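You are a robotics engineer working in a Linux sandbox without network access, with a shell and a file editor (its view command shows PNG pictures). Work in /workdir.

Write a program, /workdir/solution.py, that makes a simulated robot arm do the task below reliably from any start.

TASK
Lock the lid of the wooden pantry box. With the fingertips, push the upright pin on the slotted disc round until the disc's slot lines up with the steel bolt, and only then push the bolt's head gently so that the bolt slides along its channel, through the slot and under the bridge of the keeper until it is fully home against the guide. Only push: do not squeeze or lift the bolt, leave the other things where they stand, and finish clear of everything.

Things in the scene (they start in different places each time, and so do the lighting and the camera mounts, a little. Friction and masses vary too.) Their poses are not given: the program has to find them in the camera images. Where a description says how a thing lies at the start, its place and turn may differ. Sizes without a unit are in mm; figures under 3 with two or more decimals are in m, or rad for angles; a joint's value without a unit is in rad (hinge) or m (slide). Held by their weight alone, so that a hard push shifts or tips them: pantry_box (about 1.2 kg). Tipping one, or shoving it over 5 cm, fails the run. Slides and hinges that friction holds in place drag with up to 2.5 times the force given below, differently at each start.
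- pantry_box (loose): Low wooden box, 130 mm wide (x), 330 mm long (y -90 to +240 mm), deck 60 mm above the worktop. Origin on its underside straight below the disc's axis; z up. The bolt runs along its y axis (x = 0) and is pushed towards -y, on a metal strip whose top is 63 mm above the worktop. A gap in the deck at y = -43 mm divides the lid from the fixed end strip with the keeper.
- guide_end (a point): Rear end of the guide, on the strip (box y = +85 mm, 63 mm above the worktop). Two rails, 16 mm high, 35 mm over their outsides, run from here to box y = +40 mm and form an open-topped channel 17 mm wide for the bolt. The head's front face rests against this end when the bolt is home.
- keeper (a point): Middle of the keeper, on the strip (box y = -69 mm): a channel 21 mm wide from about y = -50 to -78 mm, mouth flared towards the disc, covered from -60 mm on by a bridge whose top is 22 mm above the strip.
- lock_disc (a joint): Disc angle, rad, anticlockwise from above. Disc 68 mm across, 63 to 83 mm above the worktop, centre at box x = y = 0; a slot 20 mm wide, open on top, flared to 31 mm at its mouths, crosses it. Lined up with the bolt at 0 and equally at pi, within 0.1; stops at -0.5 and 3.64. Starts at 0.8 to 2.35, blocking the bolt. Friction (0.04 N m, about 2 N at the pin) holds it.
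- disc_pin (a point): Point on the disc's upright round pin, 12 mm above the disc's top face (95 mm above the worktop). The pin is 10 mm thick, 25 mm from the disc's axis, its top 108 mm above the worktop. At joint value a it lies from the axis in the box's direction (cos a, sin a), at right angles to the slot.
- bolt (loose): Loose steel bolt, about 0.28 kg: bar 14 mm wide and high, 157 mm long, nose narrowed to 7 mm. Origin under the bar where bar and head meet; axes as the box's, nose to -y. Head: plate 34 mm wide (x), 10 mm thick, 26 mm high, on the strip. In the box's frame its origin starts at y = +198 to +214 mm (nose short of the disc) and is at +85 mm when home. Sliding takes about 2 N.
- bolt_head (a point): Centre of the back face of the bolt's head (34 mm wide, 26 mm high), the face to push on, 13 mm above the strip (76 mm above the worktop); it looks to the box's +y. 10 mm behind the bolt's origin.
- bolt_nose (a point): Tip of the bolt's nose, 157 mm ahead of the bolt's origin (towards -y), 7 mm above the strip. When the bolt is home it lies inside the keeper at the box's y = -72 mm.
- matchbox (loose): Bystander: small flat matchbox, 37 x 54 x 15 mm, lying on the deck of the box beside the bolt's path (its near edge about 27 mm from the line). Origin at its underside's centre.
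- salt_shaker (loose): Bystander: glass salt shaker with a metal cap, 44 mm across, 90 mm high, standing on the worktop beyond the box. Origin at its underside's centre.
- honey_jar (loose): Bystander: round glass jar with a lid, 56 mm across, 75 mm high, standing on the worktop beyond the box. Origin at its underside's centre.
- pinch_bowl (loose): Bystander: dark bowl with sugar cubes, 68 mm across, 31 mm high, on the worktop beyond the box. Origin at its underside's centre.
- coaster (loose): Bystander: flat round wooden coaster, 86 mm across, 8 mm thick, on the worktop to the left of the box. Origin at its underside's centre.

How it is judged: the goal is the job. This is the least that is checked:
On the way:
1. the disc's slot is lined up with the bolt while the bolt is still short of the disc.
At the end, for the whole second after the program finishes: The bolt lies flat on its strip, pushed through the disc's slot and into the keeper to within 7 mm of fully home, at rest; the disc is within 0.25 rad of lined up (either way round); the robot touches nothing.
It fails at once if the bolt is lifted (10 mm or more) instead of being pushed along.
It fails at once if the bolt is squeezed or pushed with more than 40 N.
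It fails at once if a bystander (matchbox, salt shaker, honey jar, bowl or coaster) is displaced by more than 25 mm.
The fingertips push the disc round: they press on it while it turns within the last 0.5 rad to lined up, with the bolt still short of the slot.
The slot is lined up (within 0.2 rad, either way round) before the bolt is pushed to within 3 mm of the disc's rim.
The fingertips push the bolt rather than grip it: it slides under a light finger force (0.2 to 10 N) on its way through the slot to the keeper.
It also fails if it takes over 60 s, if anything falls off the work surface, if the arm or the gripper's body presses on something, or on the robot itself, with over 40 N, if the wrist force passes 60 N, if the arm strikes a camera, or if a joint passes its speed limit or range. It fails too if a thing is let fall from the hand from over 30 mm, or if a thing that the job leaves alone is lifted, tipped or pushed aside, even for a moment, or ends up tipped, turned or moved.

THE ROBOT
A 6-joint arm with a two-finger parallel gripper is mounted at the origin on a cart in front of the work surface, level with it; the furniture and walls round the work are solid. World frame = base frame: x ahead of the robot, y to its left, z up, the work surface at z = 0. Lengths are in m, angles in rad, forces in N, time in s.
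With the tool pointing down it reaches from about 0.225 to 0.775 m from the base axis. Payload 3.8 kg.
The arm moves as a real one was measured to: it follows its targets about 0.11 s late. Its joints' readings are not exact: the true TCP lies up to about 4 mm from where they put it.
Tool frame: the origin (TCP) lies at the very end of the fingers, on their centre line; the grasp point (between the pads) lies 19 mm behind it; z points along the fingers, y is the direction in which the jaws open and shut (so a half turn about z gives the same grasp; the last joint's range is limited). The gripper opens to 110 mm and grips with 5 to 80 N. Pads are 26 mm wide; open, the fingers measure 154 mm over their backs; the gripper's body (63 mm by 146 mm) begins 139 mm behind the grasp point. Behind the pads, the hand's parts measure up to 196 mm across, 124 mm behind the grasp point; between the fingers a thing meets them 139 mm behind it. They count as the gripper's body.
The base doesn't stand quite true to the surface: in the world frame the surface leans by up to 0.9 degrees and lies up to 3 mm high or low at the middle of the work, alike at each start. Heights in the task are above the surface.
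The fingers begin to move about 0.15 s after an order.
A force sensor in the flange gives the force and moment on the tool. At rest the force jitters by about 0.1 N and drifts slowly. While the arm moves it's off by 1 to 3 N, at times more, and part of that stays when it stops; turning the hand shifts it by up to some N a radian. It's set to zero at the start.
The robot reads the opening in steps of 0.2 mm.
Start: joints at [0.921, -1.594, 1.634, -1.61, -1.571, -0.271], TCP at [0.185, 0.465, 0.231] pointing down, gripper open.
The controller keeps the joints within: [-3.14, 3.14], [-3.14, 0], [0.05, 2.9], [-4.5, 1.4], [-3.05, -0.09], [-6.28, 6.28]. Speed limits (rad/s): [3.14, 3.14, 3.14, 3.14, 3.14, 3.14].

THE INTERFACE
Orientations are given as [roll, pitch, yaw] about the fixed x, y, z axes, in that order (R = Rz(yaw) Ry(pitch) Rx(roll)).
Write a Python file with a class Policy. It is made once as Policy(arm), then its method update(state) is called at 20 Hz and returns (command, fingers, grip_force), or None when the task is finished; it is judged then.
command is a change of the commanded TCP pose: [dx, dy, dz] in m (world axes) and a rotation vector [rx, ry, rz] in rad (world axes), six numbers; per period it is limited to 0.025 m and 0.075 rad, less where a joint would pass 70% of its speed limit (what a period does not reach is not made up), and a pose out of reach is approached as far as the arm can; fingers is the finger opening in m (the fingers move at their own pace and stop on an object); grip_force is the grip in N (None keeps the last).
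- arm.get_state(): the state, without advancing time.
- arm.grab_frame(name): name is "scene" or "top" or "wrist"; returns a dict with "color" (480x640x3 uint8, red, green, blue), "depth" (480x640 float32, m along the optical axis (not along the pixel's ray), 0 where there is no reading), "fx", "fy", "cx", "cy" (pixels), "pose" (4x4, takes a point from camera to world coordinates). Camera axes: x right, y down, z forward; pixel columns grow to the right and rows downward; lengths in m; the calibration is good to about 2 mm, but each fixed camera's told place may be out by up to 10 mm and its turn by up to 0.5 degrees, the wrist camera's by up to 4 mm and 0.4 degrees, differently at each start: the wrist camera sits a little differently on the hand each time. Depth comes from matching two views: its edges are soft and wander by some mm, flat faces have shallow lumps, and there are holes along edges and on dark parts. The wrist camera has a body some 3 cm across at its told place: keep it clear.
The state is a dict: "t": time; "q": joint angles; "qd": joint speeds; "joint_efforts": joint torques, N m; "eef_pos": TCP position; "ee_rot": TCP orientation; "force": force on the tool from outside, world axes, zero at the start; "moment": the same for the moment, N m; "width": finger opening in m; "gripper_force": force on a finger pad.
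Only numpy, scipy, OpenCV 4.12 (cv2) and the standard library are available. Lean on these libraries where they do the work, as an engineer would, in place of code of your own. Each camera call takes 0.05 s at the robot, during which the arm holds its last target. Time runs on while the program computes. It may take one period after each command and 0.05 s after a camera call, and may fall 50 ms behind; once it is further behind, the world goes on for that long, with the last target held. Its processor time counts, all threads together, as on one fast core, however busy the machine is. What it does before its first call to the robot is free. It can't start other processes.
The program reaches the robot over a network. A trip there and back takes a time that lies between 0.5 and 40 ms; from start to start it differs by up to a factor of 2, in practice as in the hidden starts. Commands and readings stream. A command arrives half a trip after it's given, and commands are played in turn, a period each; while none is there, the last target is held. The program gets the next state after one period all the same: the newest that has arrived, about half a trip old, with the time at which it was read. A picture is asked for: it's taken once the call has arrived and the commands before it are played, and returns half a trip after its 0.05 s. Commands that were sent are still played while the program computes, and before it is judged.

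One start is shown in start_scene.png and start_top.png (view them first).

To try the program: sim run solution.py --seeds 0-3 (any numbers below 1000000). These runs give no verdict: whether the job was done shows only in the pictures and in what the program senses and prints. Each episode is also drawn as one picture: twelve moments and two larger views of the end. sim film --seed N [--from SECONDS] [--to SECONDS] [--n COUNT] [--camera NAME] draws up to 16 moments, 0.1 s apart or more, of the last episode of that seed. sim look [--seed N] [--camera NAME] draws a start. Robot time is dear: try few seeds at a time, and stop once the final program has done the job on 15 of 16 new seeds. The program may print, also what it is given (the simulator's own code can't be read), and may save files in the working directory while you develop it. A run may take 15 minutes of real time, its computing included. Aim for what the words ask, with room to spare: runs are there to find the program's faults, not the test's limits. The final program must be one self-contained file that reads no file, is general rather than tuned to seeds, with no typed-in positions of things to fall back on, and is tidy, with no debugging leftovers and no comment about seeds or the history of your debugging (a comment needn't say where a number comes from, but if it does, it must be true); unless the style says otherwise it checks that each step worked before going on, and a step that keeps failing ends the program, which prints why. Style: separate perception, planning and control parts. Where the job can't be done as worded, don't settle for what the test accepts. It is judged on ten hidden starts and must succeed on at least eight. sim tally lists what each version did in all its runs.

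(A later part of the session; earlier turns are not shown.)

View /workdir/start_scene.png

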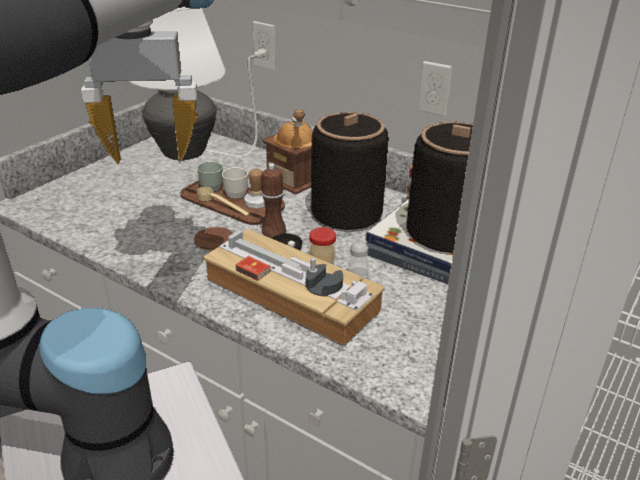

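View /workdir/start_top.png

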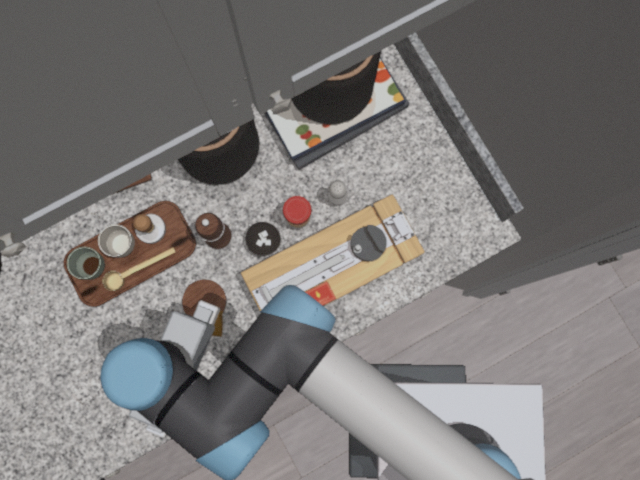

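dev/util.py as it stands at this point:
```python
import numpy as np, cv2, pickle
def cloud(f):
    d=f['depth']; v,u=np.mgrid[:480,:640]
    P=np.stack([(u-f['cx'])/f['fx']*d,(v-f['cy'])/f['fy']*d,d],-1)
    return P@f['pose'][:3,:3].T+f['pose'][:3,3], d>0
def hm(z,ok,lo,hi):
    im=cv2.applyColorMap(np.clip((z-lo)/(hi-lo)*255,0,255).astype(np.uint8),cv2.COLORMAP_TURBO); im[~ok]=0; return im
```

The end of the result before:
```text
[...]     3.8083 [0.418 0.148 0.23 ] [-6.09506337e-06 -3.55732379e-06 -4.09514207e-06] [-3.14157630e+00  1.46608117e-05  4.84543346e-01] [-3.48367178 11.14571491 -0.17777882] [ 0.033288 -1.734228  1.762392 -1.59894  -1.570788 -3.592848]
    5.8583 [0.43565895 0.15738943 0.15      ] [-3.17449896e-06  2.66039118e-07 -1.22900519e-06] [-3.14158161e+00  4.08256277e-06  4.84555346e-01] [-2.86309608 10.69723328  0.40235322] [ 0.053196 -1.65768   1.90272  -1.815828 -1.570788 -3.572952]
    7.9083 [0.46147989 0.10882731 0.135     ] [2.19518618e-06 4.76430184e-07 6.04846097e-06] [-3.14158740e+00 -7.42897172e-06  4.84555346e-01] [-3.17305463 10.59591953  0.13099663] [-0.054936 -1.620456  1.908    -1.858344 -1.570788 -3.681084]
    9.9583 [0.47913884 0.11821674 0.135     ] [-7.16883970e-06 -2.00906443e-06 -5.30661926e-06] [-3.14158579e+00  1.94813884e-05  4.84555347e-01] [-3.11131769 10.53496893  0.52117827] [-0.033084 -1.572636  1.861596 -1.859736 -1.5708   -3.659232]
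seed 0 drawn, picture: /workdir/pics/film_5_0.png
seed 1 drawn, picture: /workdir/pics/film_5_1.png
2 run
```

```bash
cd /workdir; ls data; cat > dev/v1.py <<'E'
import sys; sys.path.insert(0,'dev')
from util import *
import glob
for j,fn in enumerate(sorted(glob.glob('data/c1*'))):
    d=pickle.load(open(fn,'rb')); rows=[]
    for k in('hi','mid','closed'):
        P,ok=cloud(d[k]); rows.append(np.hstack([d[k]['color'][...,::-1],hm(P[...,2],ok,.05,.115)]))
    cv2.imwrite(f'pics/a{j}.png',np.vstack(rows))
    cv2.imwrite(f'pics/b{j}.png',np.hstack([d[k]['color'][...,::-1] for k in('scene2','top2')]))
E
python3 dev/v1.py
```

View /workdir/pics/a0.png

View /workdir/pics/a1.png

View /workdir/pics/b1.png

```text
c0_0.pkl
c0_1.pkl
c0_2.pkl
c1_3.pkl
c1_4.pkl
```

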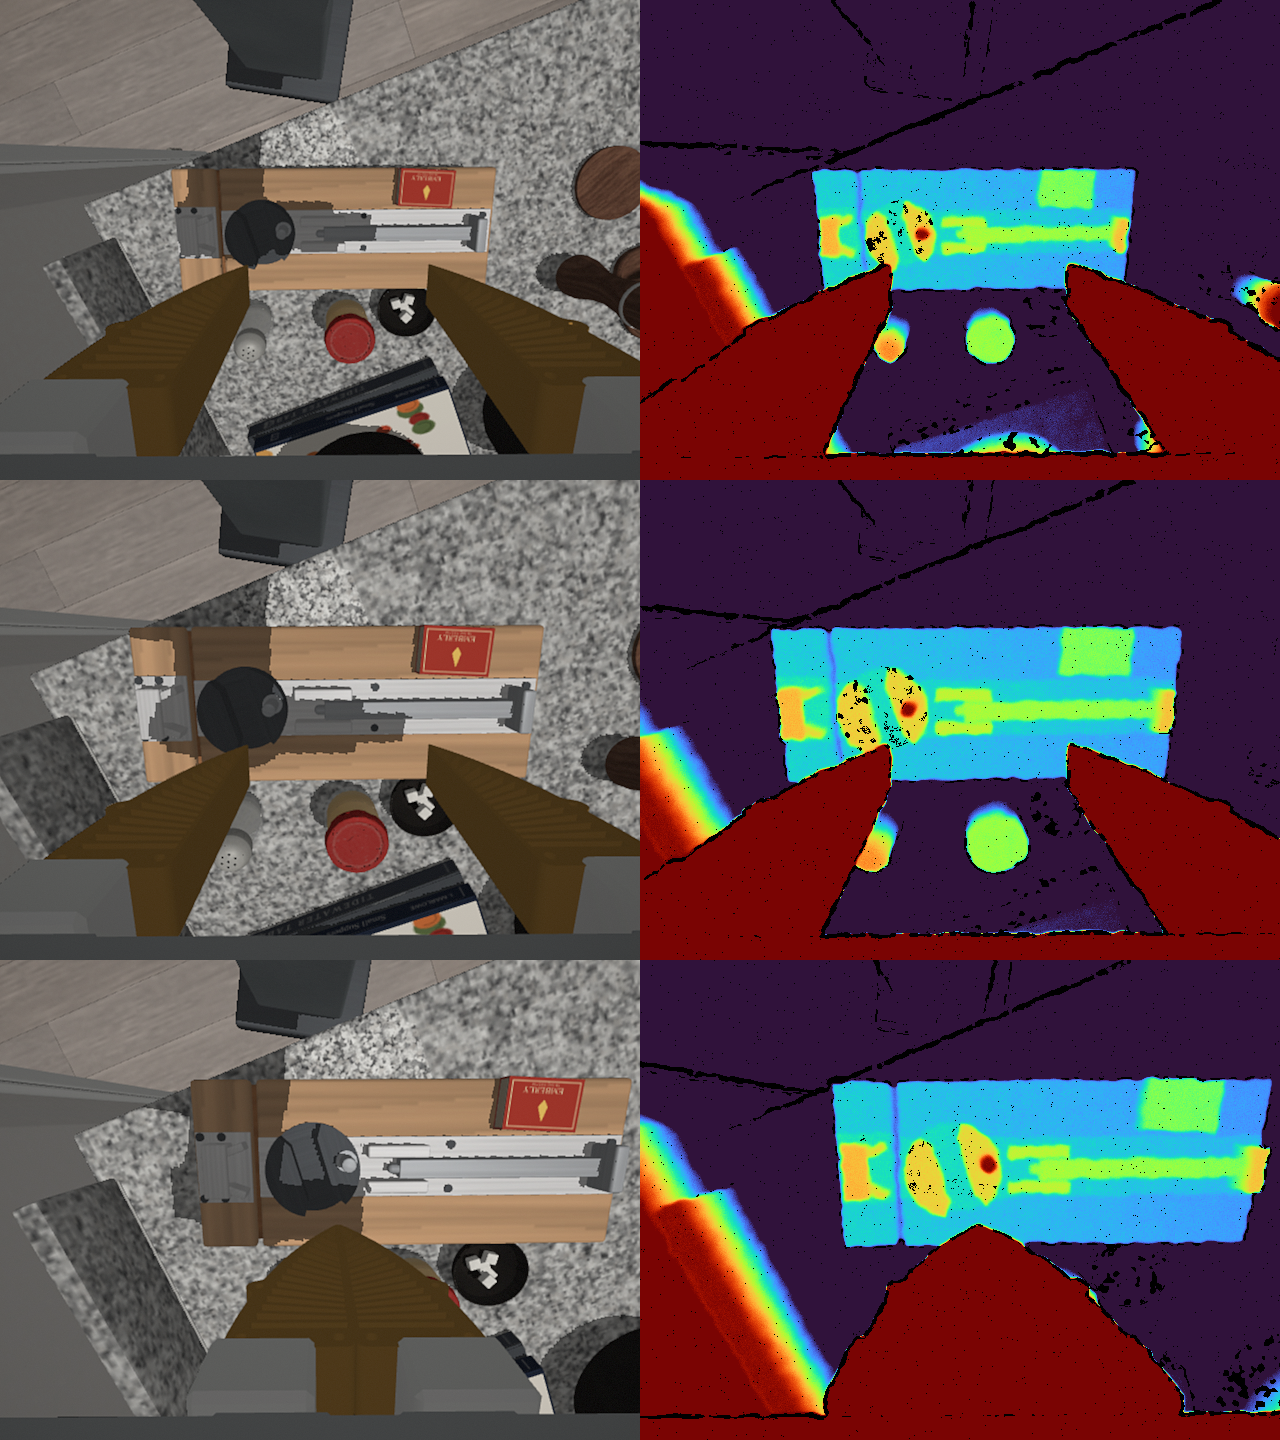

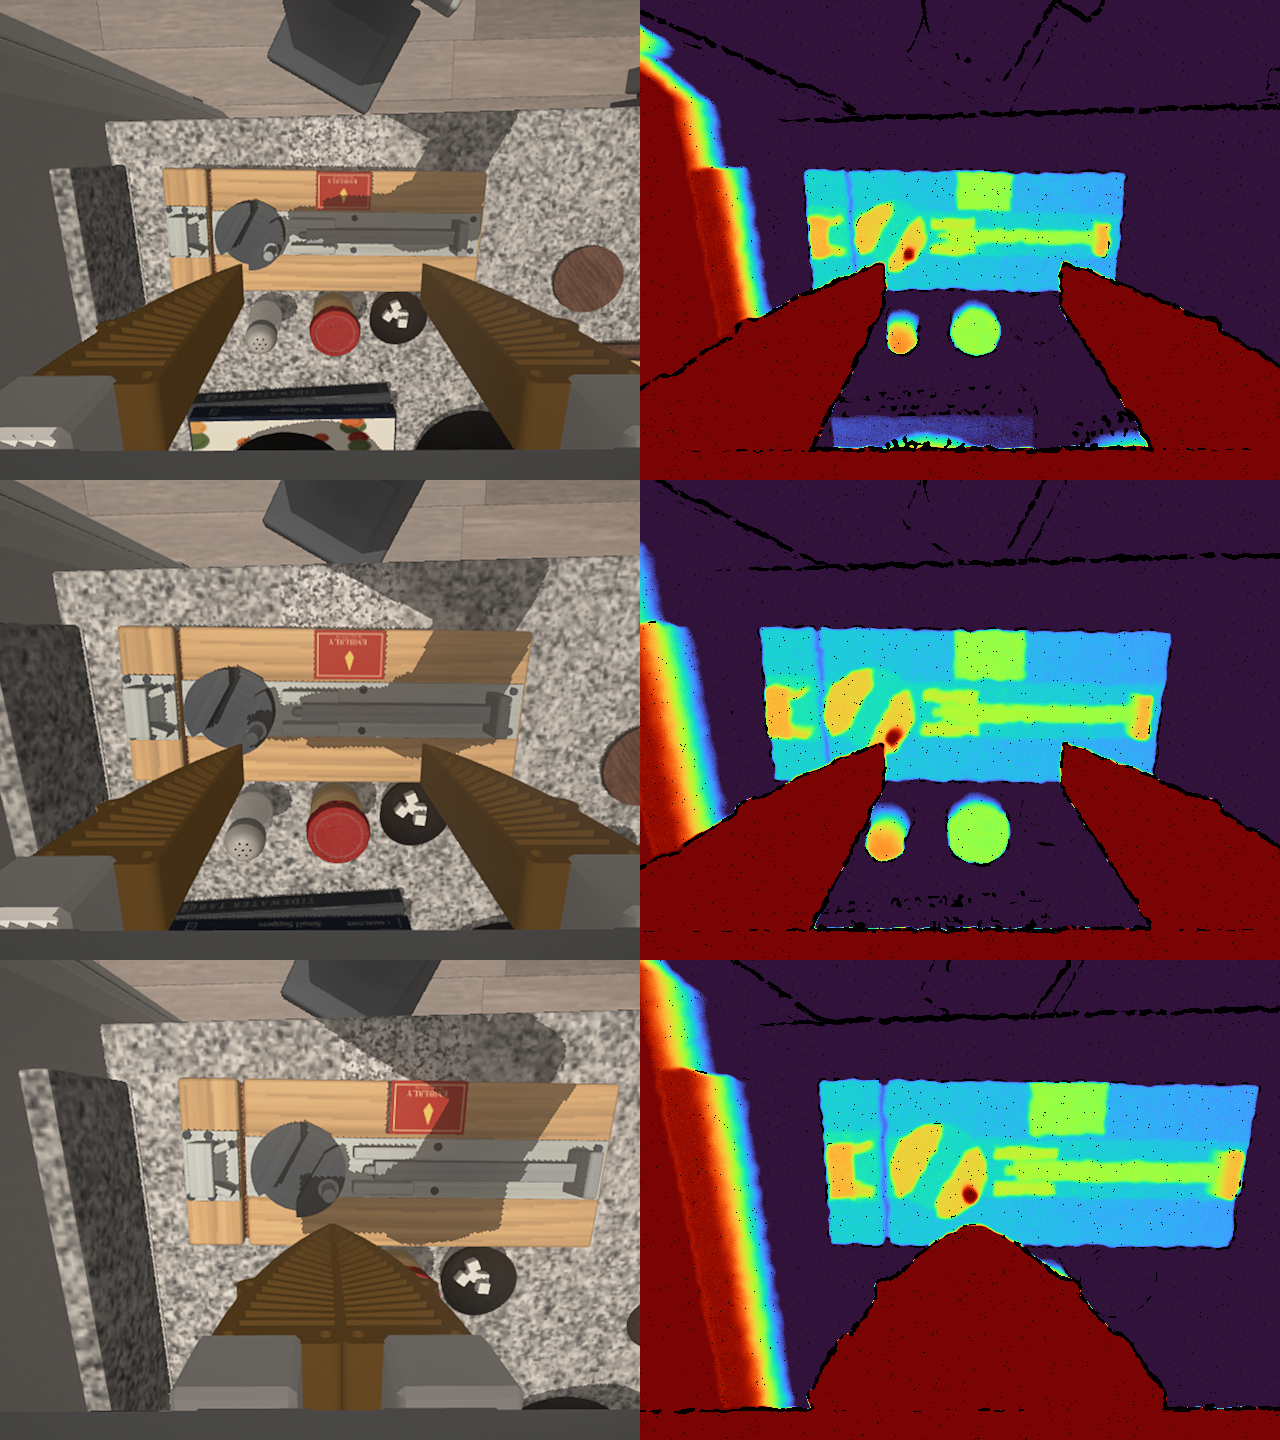

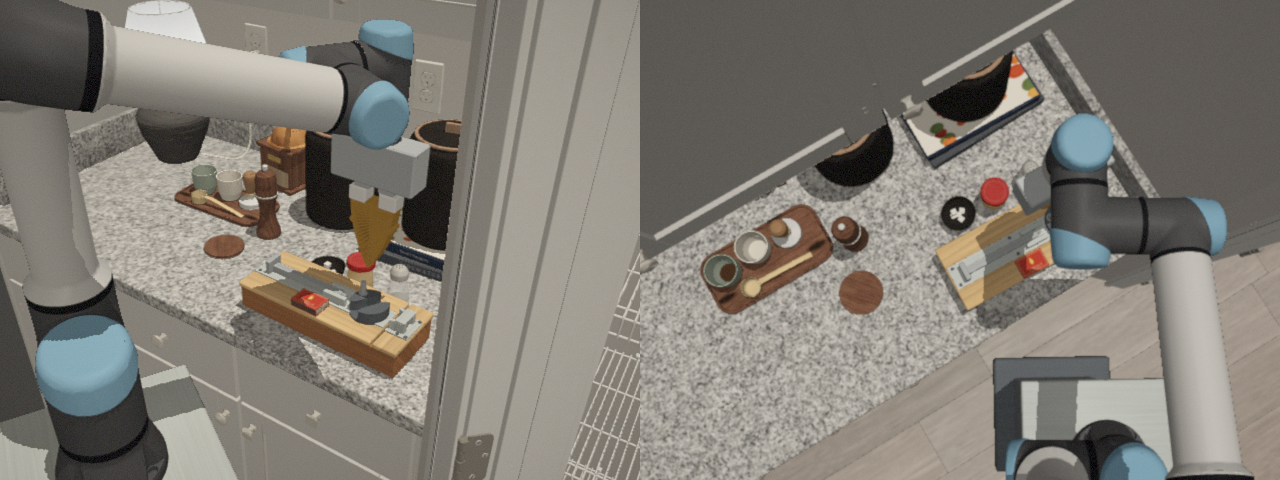

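```bash
cd /workdir; cat > dev/v2.py <<'E'
import sys; sys.path.insert(0,'dev')
from util import *
import glob
from scipy.spatial.transform import Rotation as R
np.set_printoptions(precision=1,suppress=True,linewidth=150)
def tool(f,st):
    P,ok=cloud(f); return (P[ok]-st['eef_pos'])@R.from_euler('xyz',st['ee_rot']).as_matrix()*1000
rows=[]
for fn in sorted(glob.glob('data/c1*')):
    d=pickle.load(open(fn,'rb'))
    for k in ('hi','closed'):
        p=tool(d[k],d[k]['st']); p=p[(p[:,2]<12)&(p[:,2]>-100)&(abs(p[:,0])<40)&(abs(p[:,1])<90)]
        im=np.zeros((450,1300,3),np.uint8)
        im[((p[:,2]+100)*4).astype(int),((p[:,1]+100)*4).astype(int)]=255
        im[((p[:,2]+100)*4).astype(int),((p[:,0]+260)*4).astype(int)]=255
        for c in(400,1040): im[:,c]=(0,0,255)
        im[400]=(0,0,255); rows.append(im)
        if k=='closed':
            for z in range(-60,8,4):
                q=p[abs(p[:,2]-z)<1]
                if len(q)>3: print(z,len(q),np.percentile(q[:,0],[2,50,98]),np.percentile(q[:,1],[1,50,99]))
cv2.imwrite('pics/a.png',np.vstack(rows[:3]))
rows=[]
for fn in sorted(glob.glob('data/c1*')):
    d=pickle.load(open(fn,'rb')); f=d['closed']; o,a=d['box']
    P,ok=cloud(f); p=P[ok]; p[:,:2]-=o; p=p@R.from_euler('z',a).as_matrix()
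    from scipy.interpolate import griddata
    m=(abs(p[:,0])<.08)&(p[:,1]>-.11)&(p[:,1]<.26)&(p[:,2]<.125); p=p[m]
    X,Y=np.meshgrid(np.arange(-.075,.075,.00025),np.arange(-.1,.25,.00025),indexing='ij')
    Z=griddata(p[:,:2],p[:,2],(X,Y),'nearest'); rows.append(hm(Z,Z>0,.055,.115))
cv2.imwrite('pics/b.png',np.vstack(rows))
f=d['closed'];cv2.imwrite('pics/c.png',np.hstack([cv2.resize(d[k]['color'][190:350,a:a+160,::-1],None,fx=4,fy=4,interpolation=cv2.INTER_CUBIC) for k,a in(('closed',250),('hi',140))]))
E
python3 dev/v2.py
```

View /workdir/pics/a.png

View /workdir/pics/b.png

View /workdir/pics/c.png

```text
-60 208 [-11.9 -10.9  -7.9] [-34.3  -5.   28.9]
-56 183 [-11.7 -10.7  -6. ] [-39.9  -3.   25.8]
-52 164 [-11.7 -10.6  -4.5] [-34.8  -2.1  29. ]
-48 150 [-11.5 -10.3   4.6] [-39.   -0.8  41.9]
-44 130 [-11.4 -10.4  -4.8] [-35.1  -2.4  24.2]
-40 114 [-11.4 -10.4   6.7] [-56.1  -2.7  18.9]
-36 104 [-11.3 -10.1  -7. ] [-25.5   0.5  23.3]
-32 87 [-11.5 -10.7  -9.1] [-18.6  -5.   16.9]
-28 85 [-11.6 -10.3  -1.5] [-35.9  -1.9  21.3]
-24 62 [-11.7 -10.5  -4.8] [-23.2  -1.9  22.8]
-20 61 [-11.7 -10.1  -2.1] [-20.5  -0.1  25.8]
-16 42 [-11.6 -10.4  -0.8] [-30.3  -3.4  20.8]
-12 32 [-11.3 -10.1   2. ] [-32.9  -4.5  10.5]
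-8 22 [-11.2  -9.8  15.3] [-22.2  -0.8  47.3]
-4 10 [-10.4  -8.2   2.8] [-16.1  -1.6  22.8]
0 7 [-9.7 -6.6  3.2] [-15.2  -2.6  21.9]
4 8 [-6.8  1.3  4.8] [-30.1 -16.8  19.8]
-60 209 [-12.6 -11.5  -7.1] [-30.4   1.8  32.9]
-56 197 [-12.7 -11.4  -7.9] [-27.4   2.1  45.5]
-52 155 [-12.3 -11.4  -6.1] [-26.6   5.9  47. ]
-48 159 [-12.3 -11.3  -7.9] [-26.1   1.4  28.9]
-44 136 [-12.8 -11.2  -6.7] [-29.3   2.5  29.4]
-40 114 [-12.6 -11.2  -2.7] [-20.1   2.4  52.1]
-36 101 [-11.9 -11.   -8.2] [-22.3   2.   25.5]
-32 88 [-12.4 -11.   -1.9] [-31.8   0.3  26. ]
-28 85 [-12.2 -10.9  10. ] [-28.1   2.4  44.1]
-24 68 [-11.9 -11.   -5.7] [-22.6   2.5  23.3]
-20 54 [-11.4 -10.5  -4. ] [-21.2   1.3  30.2]
-16 40 [-12.2 -11.2  -1.4] [-31.    1.5  10.9]
-12 27 [-12.1 -10.7  -3.4] [-18.6   3.1  21.2]
-8 25 [-11.2 -10.4  10.2] [-13.8   3.6  38. ]
-4 15 [-10.3 -10.   -1.5] [-21.8  -3.1   7.9]
0 9 [-9.7 -7.6 -0.3] [-20.9   4.7  11.4]
4 10 [-8.2 -6.9  2.6] [-23.2  -6.6   8.9]
```

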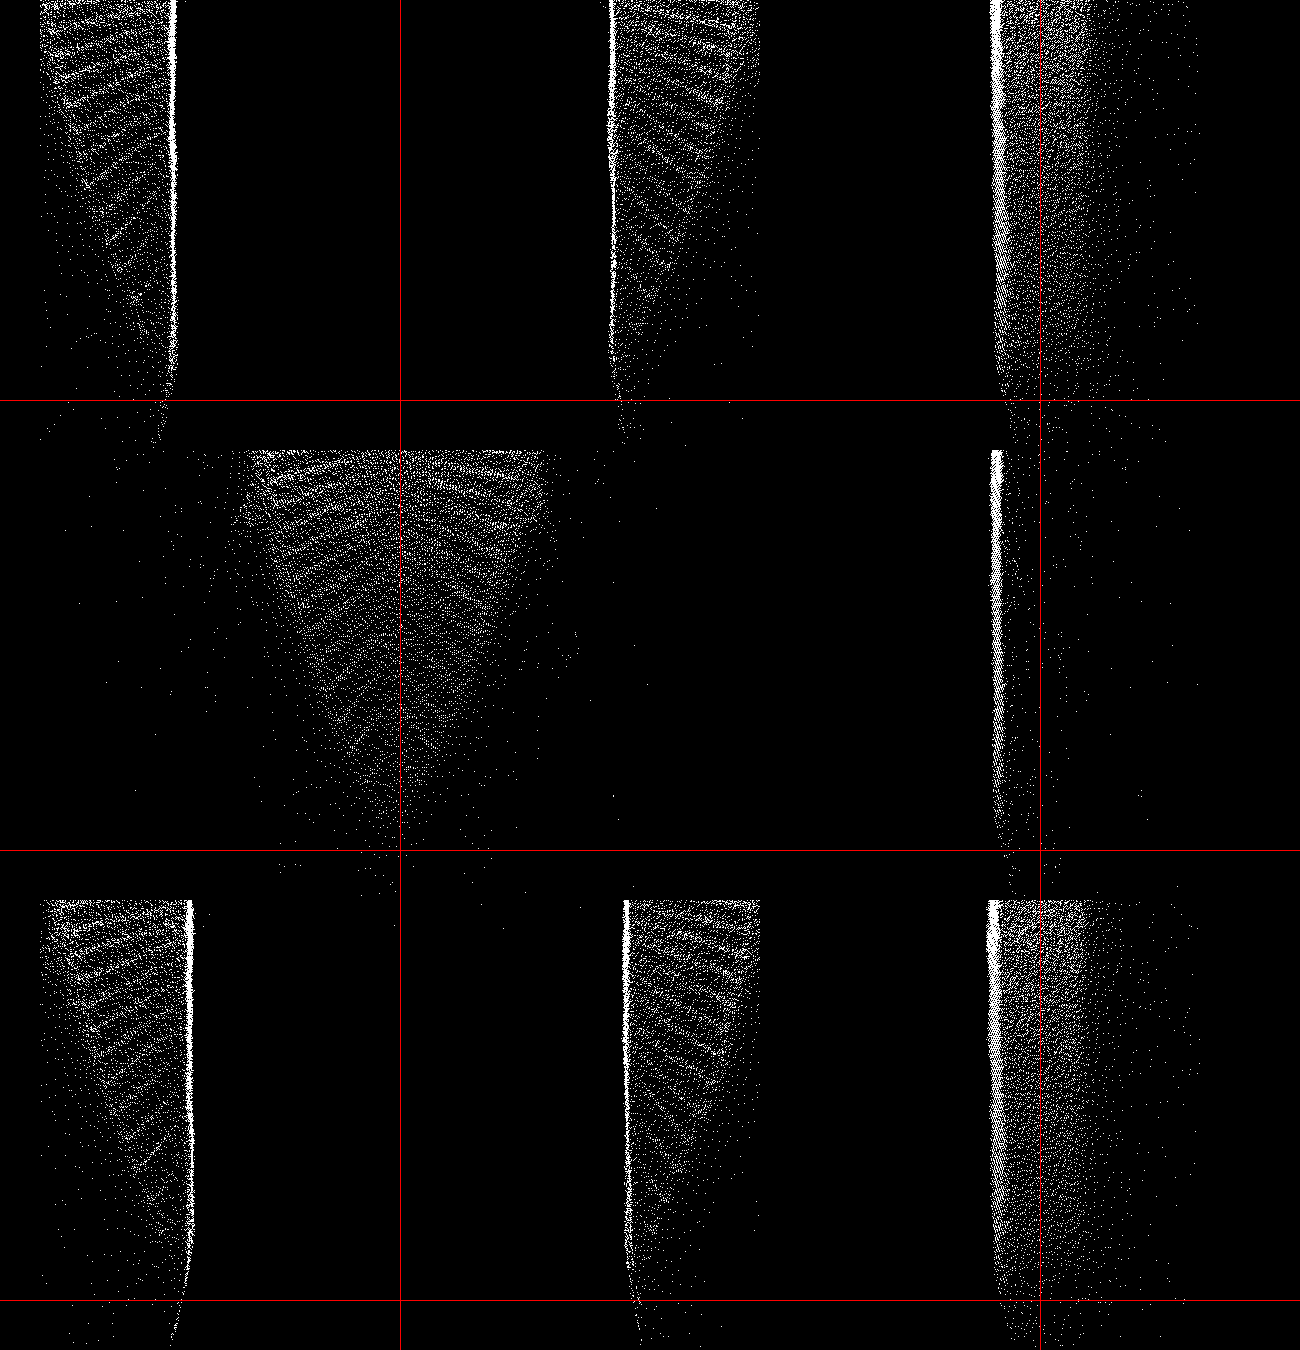

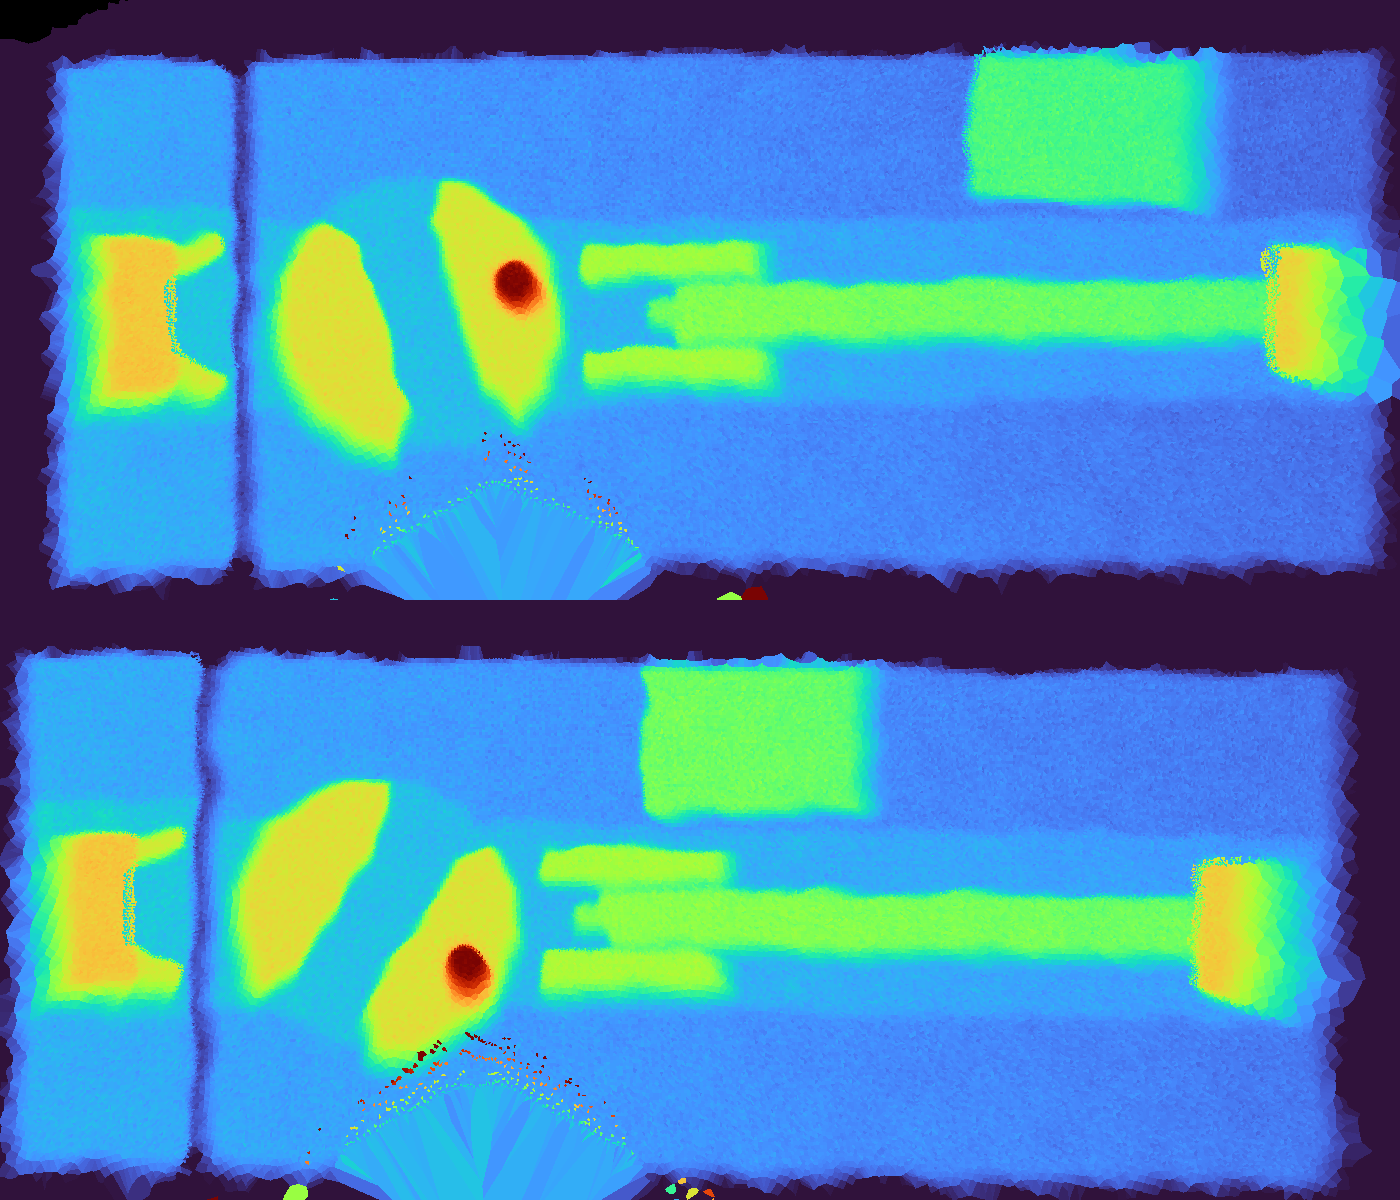

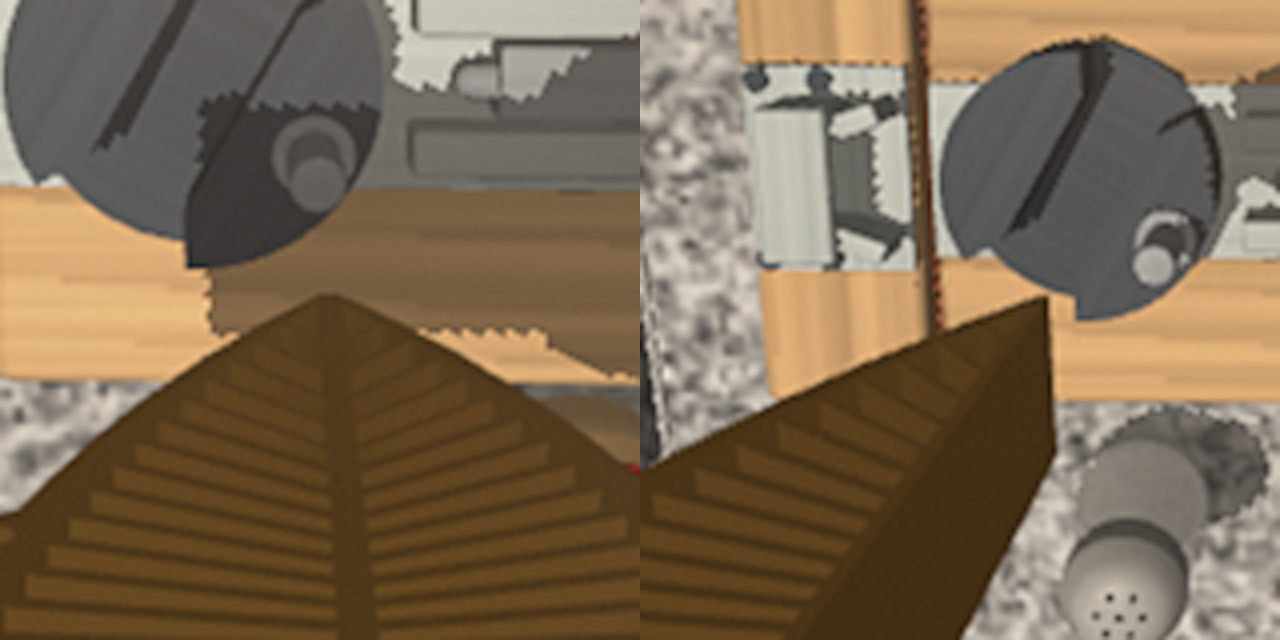

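```bash
cd /workdir; cat > solution.py <<'E'
"""Lock the pantry box: push the disc's pin round, then push the bolt home.

The shut fingers form a flat chisel, and every push is made with the back of it.
The job is a loop of look, push, look. The first push on each part stops short;
the next look shows how far ahead of the TCP the contact really lies, and the
following push uses that to finish.

Lengths are in m and angles in rad. A hand pose is (x, y, z, yaw), pointing down.
"""
from dataclasses import dataclass

import cv2
import numpy as np
from scipy.optimize import least_squares
from scipy.spatial.transform import Rotation

# The box, in its own frame. Heights are above the worktop.
BOX_HALF_SIZE = (0.065, 0.165)
BOX_MIDDLE_Y = 0.075
DECK_Z = 0.060
STRIP_Z = 0.063
DISC_RADIUS = 0.034
DISC_TOP = 0.083
PIN_ORBIT = 0.025
PIN_RADIUS = 0.005
PIN_TOP = 0.108
GUIDE_END_Y = 0.085
BOLT_LENGTH = 0.157
HEAD_THICKNESS = 0.010
HEAD_TOP = 0.089


class Failure(Exception):
    """A step that did not work; the message says why."""


def wrap(angle, period=2 * np.pi):
    return (angle + period / 2) % period - period / 2


def planar_pose(x, y, yaw):
    pose = np.eye(4)
    pose[:3, :3] = Rotation.from_euler("z", yaw).as_matrix()
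    pose[:2, 3] = x, y
    return pose


def transform(pose, points):
    return np.asarray(points) @ pose[:3, :3].T + pose[:3, 3]


def yaw_of(pose):
    return np.arctan2(pose[1, 0], pose[0, 0])


# ---------------------------------------------------------------- perception

@dataclass
class Lock:
    """What one look found."""
    box: np.ndarray     # box frame to world, 4x4
    disc: float         # disc angle
    bolt_x: float       # the bolt's origin in the box frame
    bolt_y: float

    @property
    def disc_error(self):
        return wrap(self.disc, np.pi)

    @property
    def bolt_gap(self):
        return self.bolt_y - GUIDE_END_Y

    @property
    def nose_in_disc(self):
        return self.bolt_y - BOLT_LENGTH < DISC_RADIUS - 0.003


def world_points(frame):
    """The world position of each pixel, and which pixels have a reading."""
    depth = frame["depth"]
    v, u = np.indices(depth.shape)
    points = np.stack([(u - frame["cx"]) / frame["fx"] * depth,
                       (v - frame["cy"]) / frame["fy"] * depth, depth], axis=-1)
    return transform(frame["pose"], points), depth > 0


def grid_mean(xy, values, corner, cell, shape):
    """Mean value per grid cell (rows along y), and which cells got any point."""
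    col, row = np.floor((xy - corner) / cell).astype(int).T
    inside = (row >= 0) & (row < shape[0]) & (col >= 0) & (col < shape[1])
    index = row[inside] * shape[1] + col[inside]
    count = np.bincount(index, minlength=shape[0] * shape[1]).reshape(shape)
    total = np.bincount(index, values[inside], count.size).reshape(shape)
    return (total / np.maximum(count, 1)).astype(np.float32), count > 0


def find_box(frames):
    """Rough box pose from the fixed cameras: a deck-high rectangle, dark at the disc."""
    clouds = [world_points(frame) for frame in frames]
    points = np.vstack([p[valid] for p, valid in clouds])
    red = np.hstack([f["color"][..., 0][valid] for f, (_, valid) in zip(frames, clouds)])
    deck_high = (points[:, 2] > DECK_Z - 0.015) & (points[:, 2] < HEAD_TOP + 0.006)
    below_arm = points[:, 2] < 0.3

    cell, corner = 0.004, np.array([0.0, -0.7])
    votes, _ = grid_mean(points[below_arm, :2], np.where(deck_high, 1.0, -1.0)[below_arm],
                         corner, cell, (350, 200))
    gx, gy = np.meshgrid(*[np.arange(-50, 51) * cell] * 2)
    matches = []
    for yaw in np.radians(np.arange(-90, 90, 2)):
        c, s = np.cos(yaw), np.sin(yaw)
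        outside = np.maximum(abs(c * gx + s * gy) - BOX_HALF_SIZE[0],
                             abs(c * gy - s * gx) - BOX_HALF_SIZE[1])
        kernel = np.select([outside < 0, outside < 0.02], [1.0, -1.0]).astype(np.float32)
        scores = cv2.filter2D(votes, -1, kernel / abs(kernel).sum(),
                              borderType=cv2.BORDER_CONSTANT)
        _, score, _, where = cv2.minMaxLoc(scores)
        matches.append((score, yaw, where))
    score, yaw, where = max(matches)
    if score < 0.5:
        raise Failure(f"no box in the fixed cameras (best match {score:.2f})")

    def brightness_at_disc(pose):
        near = np.linalg.norm(points[deck_high, :2] - pose[:2, 3], axis=1) < DISC_RADIUS
        return np.median(red[deck_high][near]) if near.any() else np.inf

    middle = corner + (np.array(where) + 0.5) * cell
    return min((planar_pose(*middle, a) @ planar_pose(0, -BOX_MIDDLE_Y, 0)
                for a in (yaw, yaw + np.pi)), key=brightness_at_disc)


def level_on_deck(points, box):
    """The box pose, raised and tilted so that its deck lies on the measured one."""
    local = transform(np.linalg.inv(box), points)
    x, y, z = local.T
    bare = ((abs(abs(x) - 0.042) < 0.014) & (abs(y - BOX_MIDDLE_Y) < 0.145)
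            & (abs(z - DECK_Z) < 0.02))
    if bare.sum() < 1000:
        raise Failure("the wrist camera does not see the deck")
    terms = np.column_stack([x[bare], y[bare], np.ones(bare.sum())])
    rise = z[bare] - DECK_Z
    plane = np.array([0, 0, np.median(rise)])
    for tolerance in (0.005, 0.002, 0.0012):
        close = abs(terms @ plane - rise) < tolerance
        plane = np.linalg.lstsq(terms[close], rise[close], rcond=None)[0]
    correction = np.eye(4)
    correction[:3, :3] = Rotation.from_rotvec([plane[1], -plane[0], 0]).as_matrix()
    correction[:3, 3] = [0, 0, DECK_Z + plane[2]] - correction[:3, 2] * DECK_Z
    return box @ correction


def rectangle(x, y, half_width, y_from, y_to):
    """Signed distance to a rectangle centred on x = 0 (negative inside)."""
    return np.maximum(abs(x) - half_width, np.maximum(y_from - y, y - y_to))


def fixed_parts():
    """The guide and the keeper, as upright prisms: (bottom, top, outline)."""
    def rails(x, y):
        return rectangle(abs(x) - 0.013, y, 0.0045, 0.040, GUIDE_END_Y)

    def bridge(x, y):
        return rectangle(x, y, 0.0195, -0.078, -0.060)

    def mouth(x, y):
        return rectangle(abs(x) - 0.0145 - 0.4 * (y + 0.060), y, 0.0035, -0.062, -0.048)

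    return [(STRIP_Z, 0.079, rails), (STRIP_Z, 0.085, bridge), (STRIP_Z, 0.081, mouth)]


def disc_parts(angle):
    c, s = np.cos(angle), np.sin(angle)

    def halves(x, y):
        slot = 0.010 + np.maximum(abs(c * y - s * x) - 0.019, 0) * 0.5
        return np.maximum(np.hypot(x, y) - DISC_RADIUS, slot - abs(c * x + s * y))

    def pin(x, y):
        return np.hypot(x - PIN_ORBIT * c, y - PIN_ORBIT * s) - PIN_RADIUS

    return [(STRIP_Z, DISC_TOP, halves), (DISC_TOP, PIN_TOP, pin)]


def bolt_parts(bolt_x, bolt_y, skew):
    def bar(x, y):
        half_width = np.where(y < bolt_y - BOLT_LENGTH + 0.007, 0.0035, 0.007)
        return rectangle(x - bolt_x + skew * (y - bolt_y), y, half_width,
                         bolt_y - BOLT_LENGTH, bolt_y)

    def head(x, y):
        return rectangle(x - bolt_x, y, 0.017, bolt_y, bolt_y + HEAD_THICKNESS)

    return [(STRIP_Z, 0.077, bar), (STRIP_Z, HEAD_TOP, head)]


def expected_heights(parts, eye, points):
    """The height at which each ray from eye to points meets the parts, soft at edges."""
    layers, softness = 4, 0.0012
    slope = ((points[:, :2] - eye[:2]) / (points[:, 2:] - eye[2])).T
    heights = np.full(len(points), STRIP_Z)
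    for bottom, top, outline in parts:
        step = (top - bottom) / layers
        levels = np.linspace(top, bottom + step, layers)[:, None] - eye[2]
        distance = outline(eye[0] + slope[0] * levels, eye[1] + slope[1] * levels)
        blocked = 0.5 - 0.5 * np.tanh(np.minimum.accumulate(distance) / (2 * softness))
        heights = np.maximum(heights, STRIP_Z + (bottom - STRIP_Z) * blocked[-1]
                             + step * blocked.sum(axis=0))
    return heights


def centre_on_disc(points, box):
    """The box pose, shifted to where the heights best match guide, keeper and disc."""
    cell, search = 0.002, 12
    gx, gy = np.meshgrid(np.arange(-19.5, 20) * cell, np.arange(-44.5, 45) * cell)
    template = 0.6 * (np.hypot(gx, gy) < DISC_RADIUS)
    for _, _, outline in fixed_parts():
        template = np.maximum(template, outline(gx, gy) < 0)
    shape = np.array(template.shape) + 2 * search
    local = transform(np.linalg.inv(box), points)
    relief, _ = grid_mean(local[:, :2], np.clip(local[:, 2], STRIP_Z, DISC_TOP) - STRIP_Z,
                          -shape[::-1] * cell / 2, cell, shape)
    scores = cv2.matchTemplate(relief, template.astype(np.float32), cv2.TM_CCOEFF_NORMED)
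    shift = (np.array(cv2.minMaxLoc(scores)[3]) - search) * cell
    return box @ planar_pose(*shift, 0)


def measure_lock(frame, box):
    """Fit the lock's model to a wrist depth image, given a rough box pose."""
    points, valid = world_points(frame)
    hand = valid & (points[..., 2] > PIN_TOP + 0.02)
    valid &= cv2.dilate(hand.astype(np.uint8), np.ones((13, 13), np.uint8)) == 0
    points = points[::2, ::2][valid[::2, ::2]]
    box = centre_on_disc(points, level_on_deck(points, box))

    to_box = np.linalg.inv(box)
    eye, points = transform(to_box, frame["pose"][:3, 3]), transform(to_box, points)
    x, y, z = points.T
    at_disc = np.hypot(x, y) < DISC_RADIUS + 0.006
    on_strip = rectangle(x, y, 0.022, -0.085, 0.235) < 0
    at_bolt = on_strip & (y > GUIDE_END_Y - 0.01)

    def misfit(parts, region, shift=np.eye(4)):
        return (expected_heights(parts, transform(shift, eye), transform(shift, points[region]))
                - np.maximum(z[region], STRIP_Z))

    def residuals(p, region):
        parts = fixed_parts() + disc_parts(p[3]) + bolt_parts(*p[4:])
        return misfit(parts, region, planar_pose(*p[:3]))

    if at_disc.sum() < 500 or at_bolt.sum() < 500:
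        raise Failure("too little depth on the lock")
    bolt_y = min(np.arange(GUIDE_END_Y, 0.225, 0.004),
                 key=lambda v: np.square(misfit(bolt_parts(0, v, 0), at_bolt)).sum())
    bolt = bolt_parts(0, bolt_y, 0)
    angle = min(np.arange(-0.5, 3.7, 0.1),
                key=lambda a: np.square(misfit(disc_parts(a) + bolt, at_disc)).sum())
    fit = least_squares(residuals, [0, 0, 0, angle, 0, bolt_y, 0], args=(at_disc | on_strip,),
                        x_scale=[1, 1, 10, 40, 1, 1, 10], loss="soft_l1", f_scale=0.002,
                        ftol=1e-4, max_nfev=15)
    worst = max(np.sqrt(np.square(residuals(fit.x, r)).mean()) for r in (at_disc, at_bolt))
    if worst > 0.004:
        raise Failure(f"the lock's model fits badly ({worst * 1000:.1f} mm rms)")
    return Lock(box @ np.linalg.inv(planar_pose(*fit.x[:3])), *fit.x[3:6])


# ------------------------------------------------------------------ planning

TRAVEL_Z = 0.130            # fingertips clear of everything on the box
PARK_Z = 0.200
VIEW_X = 0.035              # keeps the fingers from hiding the lock
PIN_PUSH_Z = 0.093
HEAD_PUSH_Z = 0.074
HEAD_PUSH_RISE = 0.02       # the tips climb as they push, so they cannot wedge the bolt down
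FINGER_LEAD = 0.008         # first guess of how far ahead of the TCP a finger's back touches
FIRST_STANDOFF = 0.014      # room left when coming down behind a part, lead not yet measured
STANDOFF = 0.005
DISC_SHORTFALL = 0.22       # how far short a push stops, lead not yet measured
BOLT_SHORTFALL = 0.009
SEATING_TRAVEL = 0.0015     # allowed past the measured home, to be sure of touching it


def hand_pose(box, x, y, z, yaw=0.0):
    """The hand pose in the world for one given in the box frame."""
    return np.append(transform(box, [x, y, z]), yaw_of(box) + yaw)


def view_pose(box, y):
    return hand_pose(box, VIEW_X, y, TRAVEL_Z + 0.005)


def line(start, end):
    return lambda u: start + u * (end - start)


class PinPush:
    """A push that takes the pin to the nearer lined-up angle, the hand turning with it."""

    def __init__(self, lock, lead):
        first = lead is None
        self.box = lock.box
        self.lead = FINGER_LEAD if first else lead
        goal = lock.disc - lock.disc_error
        self.goal = goal
        self.sense = np.sign(goal - lock.disc)
        shortfall = min(DISC_SHORTFALL, abs(lock.disc_error)) if first else 0.0
        self.start, self.end = lock.disc, goal - self.sense * shortfall
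        standoff = FIRST_STANDOFF if first else STANDOFF
        self.above = self._pose(self.start, standoff, TRAVEL_Z)
        self.behind = self._pose(self.start, standoff)
        self.touch = self._pose(self.start)
        self.released = self._pose(self.end, STANDOFF, TRAVEL_Z)

    def _pose(self, angle, standoff=0.0, z=PIN_PUSH_Z):
        radial = np.array([np.cos(angle), np.sin(angle)])
        ahead = self.sense * np.array([-radial[1], radial[0]])
        xy = PIN_ORBIT * radial - (PIN_RADIUS + self.lead + standoff) * ahead
        return hand_pose(self.box, *xy, z, angle - self.goal)

    def arc(self, u):
        return self._pose(self.start + u * (self.end - self.start))

    def measured_lead(self, lock):
        """The finger's lead, from where a completed push left the pin."""
        pin = transform(lock.box, [PIN_ORBIT * np.cos(lock.disc),
                                   PIN_ORBIT * np.sin(lock.disc), PIN_TOP])
        x, y, _ = transform(np.linalg.inv(self.box), pin)
        return self.lead + self.sense * (y * np.cos(self.end) - x * np.sin(self.end))


class BoltPush:
    """A straight push on the back of the bolt's head, towards the guide."""

    def __init__(self, lock, lead):
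        first = lead is None
        self.box, self.bolt = lock.box, (lock.bolt_x, lock.bolt_y)
        self.lead = FINGER_LEAD if first else lead
        self.seats = not first
        self.end_y = GUIDE_END_Y + (BOLT_SHORTFALL if first else -SEATING_TRAVEL)
        self.end_y = min(self.end_y, lock.bolt_y)
        start_y = lock.bolt_y + (FIRST_STANDOFF if first else STANDOFF)
        self.above = self._pose(start_y, TRAVEL_Z)
        self.behind = self._pose(start_y)
        self.touch = self._pose(lock.bolt_y)
        self.end = self._pose(self.end_y)
        self.direction = -lock.box[:3, 1]

    def _pose(self, bolt_y, z=None):
        x = np.interp(bolt_y, [GUIDE_END_Y, max(self.bolt[1], GUIDE_END_Y)], [0, self.bolt[0]])
        if z is None:
            z = HEAD_PUSH_Z + HEAD_PUSH_RISE * (0.2 - bolt_y)
        return hand_pose(self.box, x, bolt_y + HEAD_THICKNESS + self.lead, z)

    def released(self, pose):
        """Up and back from wherever the push stopped."""
        x, y, _ = transform(np.linalg.inv(self.box), pose[:3])
        return hand_pose(self.box, x, y + STANDOFF, TRAVEL_Z)

    def measured_lead(self, lock):
        """The finger's lead, from where a completed push left the bolt."""
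        origin = transform(lock.box, [lock.bolt_x, lock.bolt_y, STRIP_Z])
        return self.lead + self.end_y - transform(np.linalg.inv(self.box), origin)[1]


# ------------------------------------------------------------------- control

PERIOD = 0.05
TURN_RATE = 1.0
FREE_SPEED = 0.20
DESCENT_SPEED = 0.05
PIN_SPEED = 0.015
BOLT_SPEED = 0.03
SEATING_SPEED = 0.004
FREE_FORCE = 35.0           # turning the hand shifts the force reading a lot
TURNING_FORCE = 25.0
TOUCH_FORCE = 8.0
BOLT_FORCE = 9.0


class Hand:
    """Moves the hand. Its motions are generators that yield one command per period."""

    def __init__(self, state):
        self.state = state
        self.target = self.pose
        self.forces = [np.asarray(state["force"])]

    def sense(self, state):
        self.state = state
        self.forces = self.forces[-2:] + [np.asarray(state["force"])]

    @property
    def pose(self):
        return np.append(self.state["eef_pos"], self.state["ee_rot"][2])

    @property
    def force(self):
        return np.mean(self.forces, axis=0)

    def wait(self, seconds):
        for _ in range(round(seconds / PERIOD)):
            yield np.zeros(6)

    def follow(self, path, speed, force_limit, ramp=0.3):
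        """Follow path(0..1). Returns False if the force changed by more than the limit."""
        steps = np.diff([path(u) for u in np.linspace(0, 1, 21)], axis=0)
        cruise = max(np.linalg.norm(steps[:, :3], axis=1).sum() / speed,
                     abs(steps[:, 3]).sum() / TURN_RATE, ramp)
        rate = np.convolve(np.ones(int(np.ceil(cruise / PERIOD))), np.ones(round(ramp / PERIOD)))
        tare = self.force
        for u in np.cumsum(rate) / rate.sum():
            if np.linalg.norm(self.force - tare) > force_limit:
                return False
            pose = path(u)
            step, self.target = pose - self.target, pose
            yield np.array([*step[:3], 0, 0, step[3]])
        return True

    def move(self, pose, speed, force_limit, ramp=0.3):
        return (yield from self.follow(line(self.target, pose), speed, force_limit, ramp))

    def travel(self, pose):
        """Move through free space."""
        if not (yield from self.move(pose, FREE_SPEED, FREE_FORCE)):
            raise Failure("the hand met something on its way")

    def settle(self):
        """Wait until the hand stands at its target."""
        for _ in range(30):
            yield np.zeros(6)
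            error = self.pose - self.target
            if np.linalg.norm(error[:3]) < 0.0003 and abs(wrap(error[3])) < 0.002:
                yield from self.wait(0.1)
                return
        raise Failure("the arm did not reach its target")


# ------------------------------------------------------------------- the job

GRIP_FORCE = 20.0
DISC_TOLERANCE = 0.035
BOLT_TOLERANCE = 0.002
DISC_VIEW_Y = 0.04
BOLT_VIEW_Y = 0.08
TRIES = 4
LAST_START = 50.0           # no push is begun after this time, s


class Policy:
    def __init__(self, arm):
        self.arm = arm
        self.hand = None
        self.job = self.run()

    def update(self, state):
        if self.hand is None:
            self.hand = Hand(state)
        self.hand.sense(state)
        command = next(self.job, None)
        return None if command is None else (command, 0.0, GRIP_FORCE)

    def run(self):
        try:
            box = find_box([self.arm.grab_frame(name) for name in ("scene", "top")])
            over_box = view_pose(box, DISC_VIEW_Y)
            over_box[2] = PARK_Z
            yield from self.hand.travel(over_box)
            lock = yield from self.look(box, DISC_VIEW_Y)
            lock = yield from self.line_up_disc(lock)
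            lock = yield from self.shoot_bolt(lock)
            print(f"Locked: bolt {lock.bolt_gap * 1000:.1f} mm from home, "
                  f"disc {lock.disc_error:+.3f} rad from lined up.")
        except Failure as failure:
            print(f"Stopped: {failure}.")
        parked = self.hand.target.copy()
        parked[2] = max(parked[2], PARK_Z)
        yield from self.hand.move(parked, FREE_SPEED, FREE_FORCE)
        yield from self.hand.wait(0.3)

    def look(self, box, view_y):
        for shift in (0.0, 0.02, 0.04):
            yield from self.hand.travel(view_pose(box, view_y + shift))
            yield from self.hand.settle()
            try:
                return measure_lock(self.arm.grab_frame("wrist"), box)
            except Failure as failure:
                reason = failure
        raise reason

    def come_down(self, push):
        """Lower the fingertips behind the part to be pushed."""
        if self.hand.state["t"] > LAST_START:
            raise Failure("out of time")
        if self.hand.state["width"] > 0.003:
            raise Failure("the fingers did not shut")
        yield from self.hand.travel(push.above)
        yield from self.hand.settle()
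        if not (yield from self.hand.move(push.behind, DESCENT_SPEED, TOUCH_FORCE)):
            raise Failure("the fingertips met something on the way down")
        yield from self.hand.settle()

    def line_up_disc(self, lock):
        lead = None
        for _ in range(TRIES):
            if abs(lock.disc_error) < DISC_TOLERANCE:
                return lock
            push = PinPush(lock, lead)
            yield from self.come_down(push)
            done = ((yield from self.hand.move(push.touch, PIN_SPEED, TURNING_FORCE))
                    and (yield from self.hand.follow(push.arc, PIN_SPEED, TURNING_FORCE)))
            yield from self.hand.wait(0.3)
            yield from self.hand.travel(push.released)
            lock = yield from self.look(lock.box, DISC_VIEW_Y)
            lead = push.measured_lead(lock) if done else None
        if abs(lock.disc_error) < DISC_TOLERANCE:
            return lock
        raise Failure(f"the disc is still {lock.disc_error:+.2f} rad from lined up")

    def shoot_bolt(self, lock):
        lead = None
        for _ in range(TRIES):
            push = BoltPush(lock, lead)
            yield from self.come_down(push)
            yield from self.hand.move(push.touch, PIN_SPEED, BOLT_FORCE)
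            speed = SEATING_SPEED if push.seats else BOLT_SPEED
            done = yield from self.hand.move(push.end, speed, BOLT_FORCE)
            yield from self.hand.wait(0.3)
            yield from self.hand.travel(push.released(self.hand.target))
            lock = yield from self.look(lock.box, BOLT_VIEW_Y)
            if push.seats and lock.bolt_gap < BOLT_TOLERANCE:
                return lock
            lead = push.measured_lead(lock) if done else None
        raise Failure(f"the bolt is still {lock.bolt_gap * 1000:.0f} mm from home")
E
cat > dev/t2.py <<'E'
import sys,time,pickle,glob; sys.path.insert(0,'.'); sys.path.insert(0,'dev')
import solution as S, numpy as np
ls=S.least_squares
def w(*a,**k):
    r=ls(*a,**k); print('   nfev',r.nfev,'rms',np.sqrt((r.fun**2).mean()).round(5),r.x.round(4)); return r
S.least_squares=w
for fn in sorted(glob.glob('data/c1*')):
    d=pickle.load(open(fn,'rb')); t=time.process_time(); b=S.find_box([d['scene'],d['top']]); print(b[:3,3],S.yaw_of(b),time.process_time()-t)
    for k in('mid','disc','closed'):
        t=time.process_time()
        try: L=S.measure_lock(d[k],b)
        except S.Failure as e: print(e); continue
        print(k,L.box[:3,3].round(4),L.box[:3,2].round(4),np.round([S.yaw_of(L.box),L.disc,L.bolt_x,L.bolt_y],4),time.process_time()-t)
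E
python3 dev/t2.py
```

```text
[0.42443798 0.08772989 0.        ] 0.13962634015954636 0.481438311
   nfev 5 rms 0.00196 [-8.0000e-04 -8.0000e-04 -3.2000e-03  1.8693e+00 -5.0000e-04  2.1120e-01
  4.2000e-03]
mid [0.4268 0.0938 0.0075] [-0.0092  0.017   0.9998] [ 1.4290e-01  1.8693e+00 -5.0000e-04  2.1120e-01] 0.5175412210000001
   nfev 7 rms 0.00214 [ 3.000e-04 -3.000e-04 -7.600e-03  1.865e+00 -0.000e+00  2.106e-01
 -1.900e-03]
disc [0.4277 0.0934 0.0073] [-0.0085  0.0175  0.9998] [ 0.1473  1.865  -0.      0.2106] 0.7597466600000002
   nfev 7 rms 0.00213 [ 3.0000e-04 -5.0000e-04 -8.7000e-03  1.8631e+00  3.0000e-04  2.1080e-01
 -3.9000e-03]
closed [0.4278 0.0937 0.0072] [-0.0099  0.0174  0.9998] [1.4840e-01 1.8631e+00 3.0000e-04 2.1080e-01] 0.8741113720000002
[0.45321037 0.08377893 0.        ] 0.4886921905584123 0.6256176459999998
   nfev 10 rms 0.00221 [ 4.0000e-04 -1.2000e-03  1.3700e-02  1.0606e+00  8.0000e-04  2.0330e-01
 -6.7000e-03]
mid [0.4584 0.0779 0.0079] [-0.0097  0.0119  0.9999] [4.7500e-01 1.0606e+00 8.0000e-04 2.0330e-01] 0.9701791660000003
   nfev 9 rms 0.00201 [ 2.0000e-04 -5.0000e-04  1.9300e-02  1.0482e+00 -7.0000e-04  2.0230e-01
  4.1000e-03]
disc [0.459  0.0772 0.0078] [-0.0107  0.0124  0.9999] [ 4.6940e-01  1.0482e+00 -7.0000e-04  2.0230e-01] 0.7215213809999996
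   nfev 8 rms 0.0021 [ 1.8000e-03 -5.0000e-04  1.6300e-02  1.0526e+00  1.0000e-04  2.0320e-01
 -3.0000e-03]
closed [0.4593 0.0775 0.0076] [-0.0102  0.0127  0.9999] [4.7240e-01 1.0526e+00 1.0000e-04 2.0320e-01] 0.7664470369999998
```

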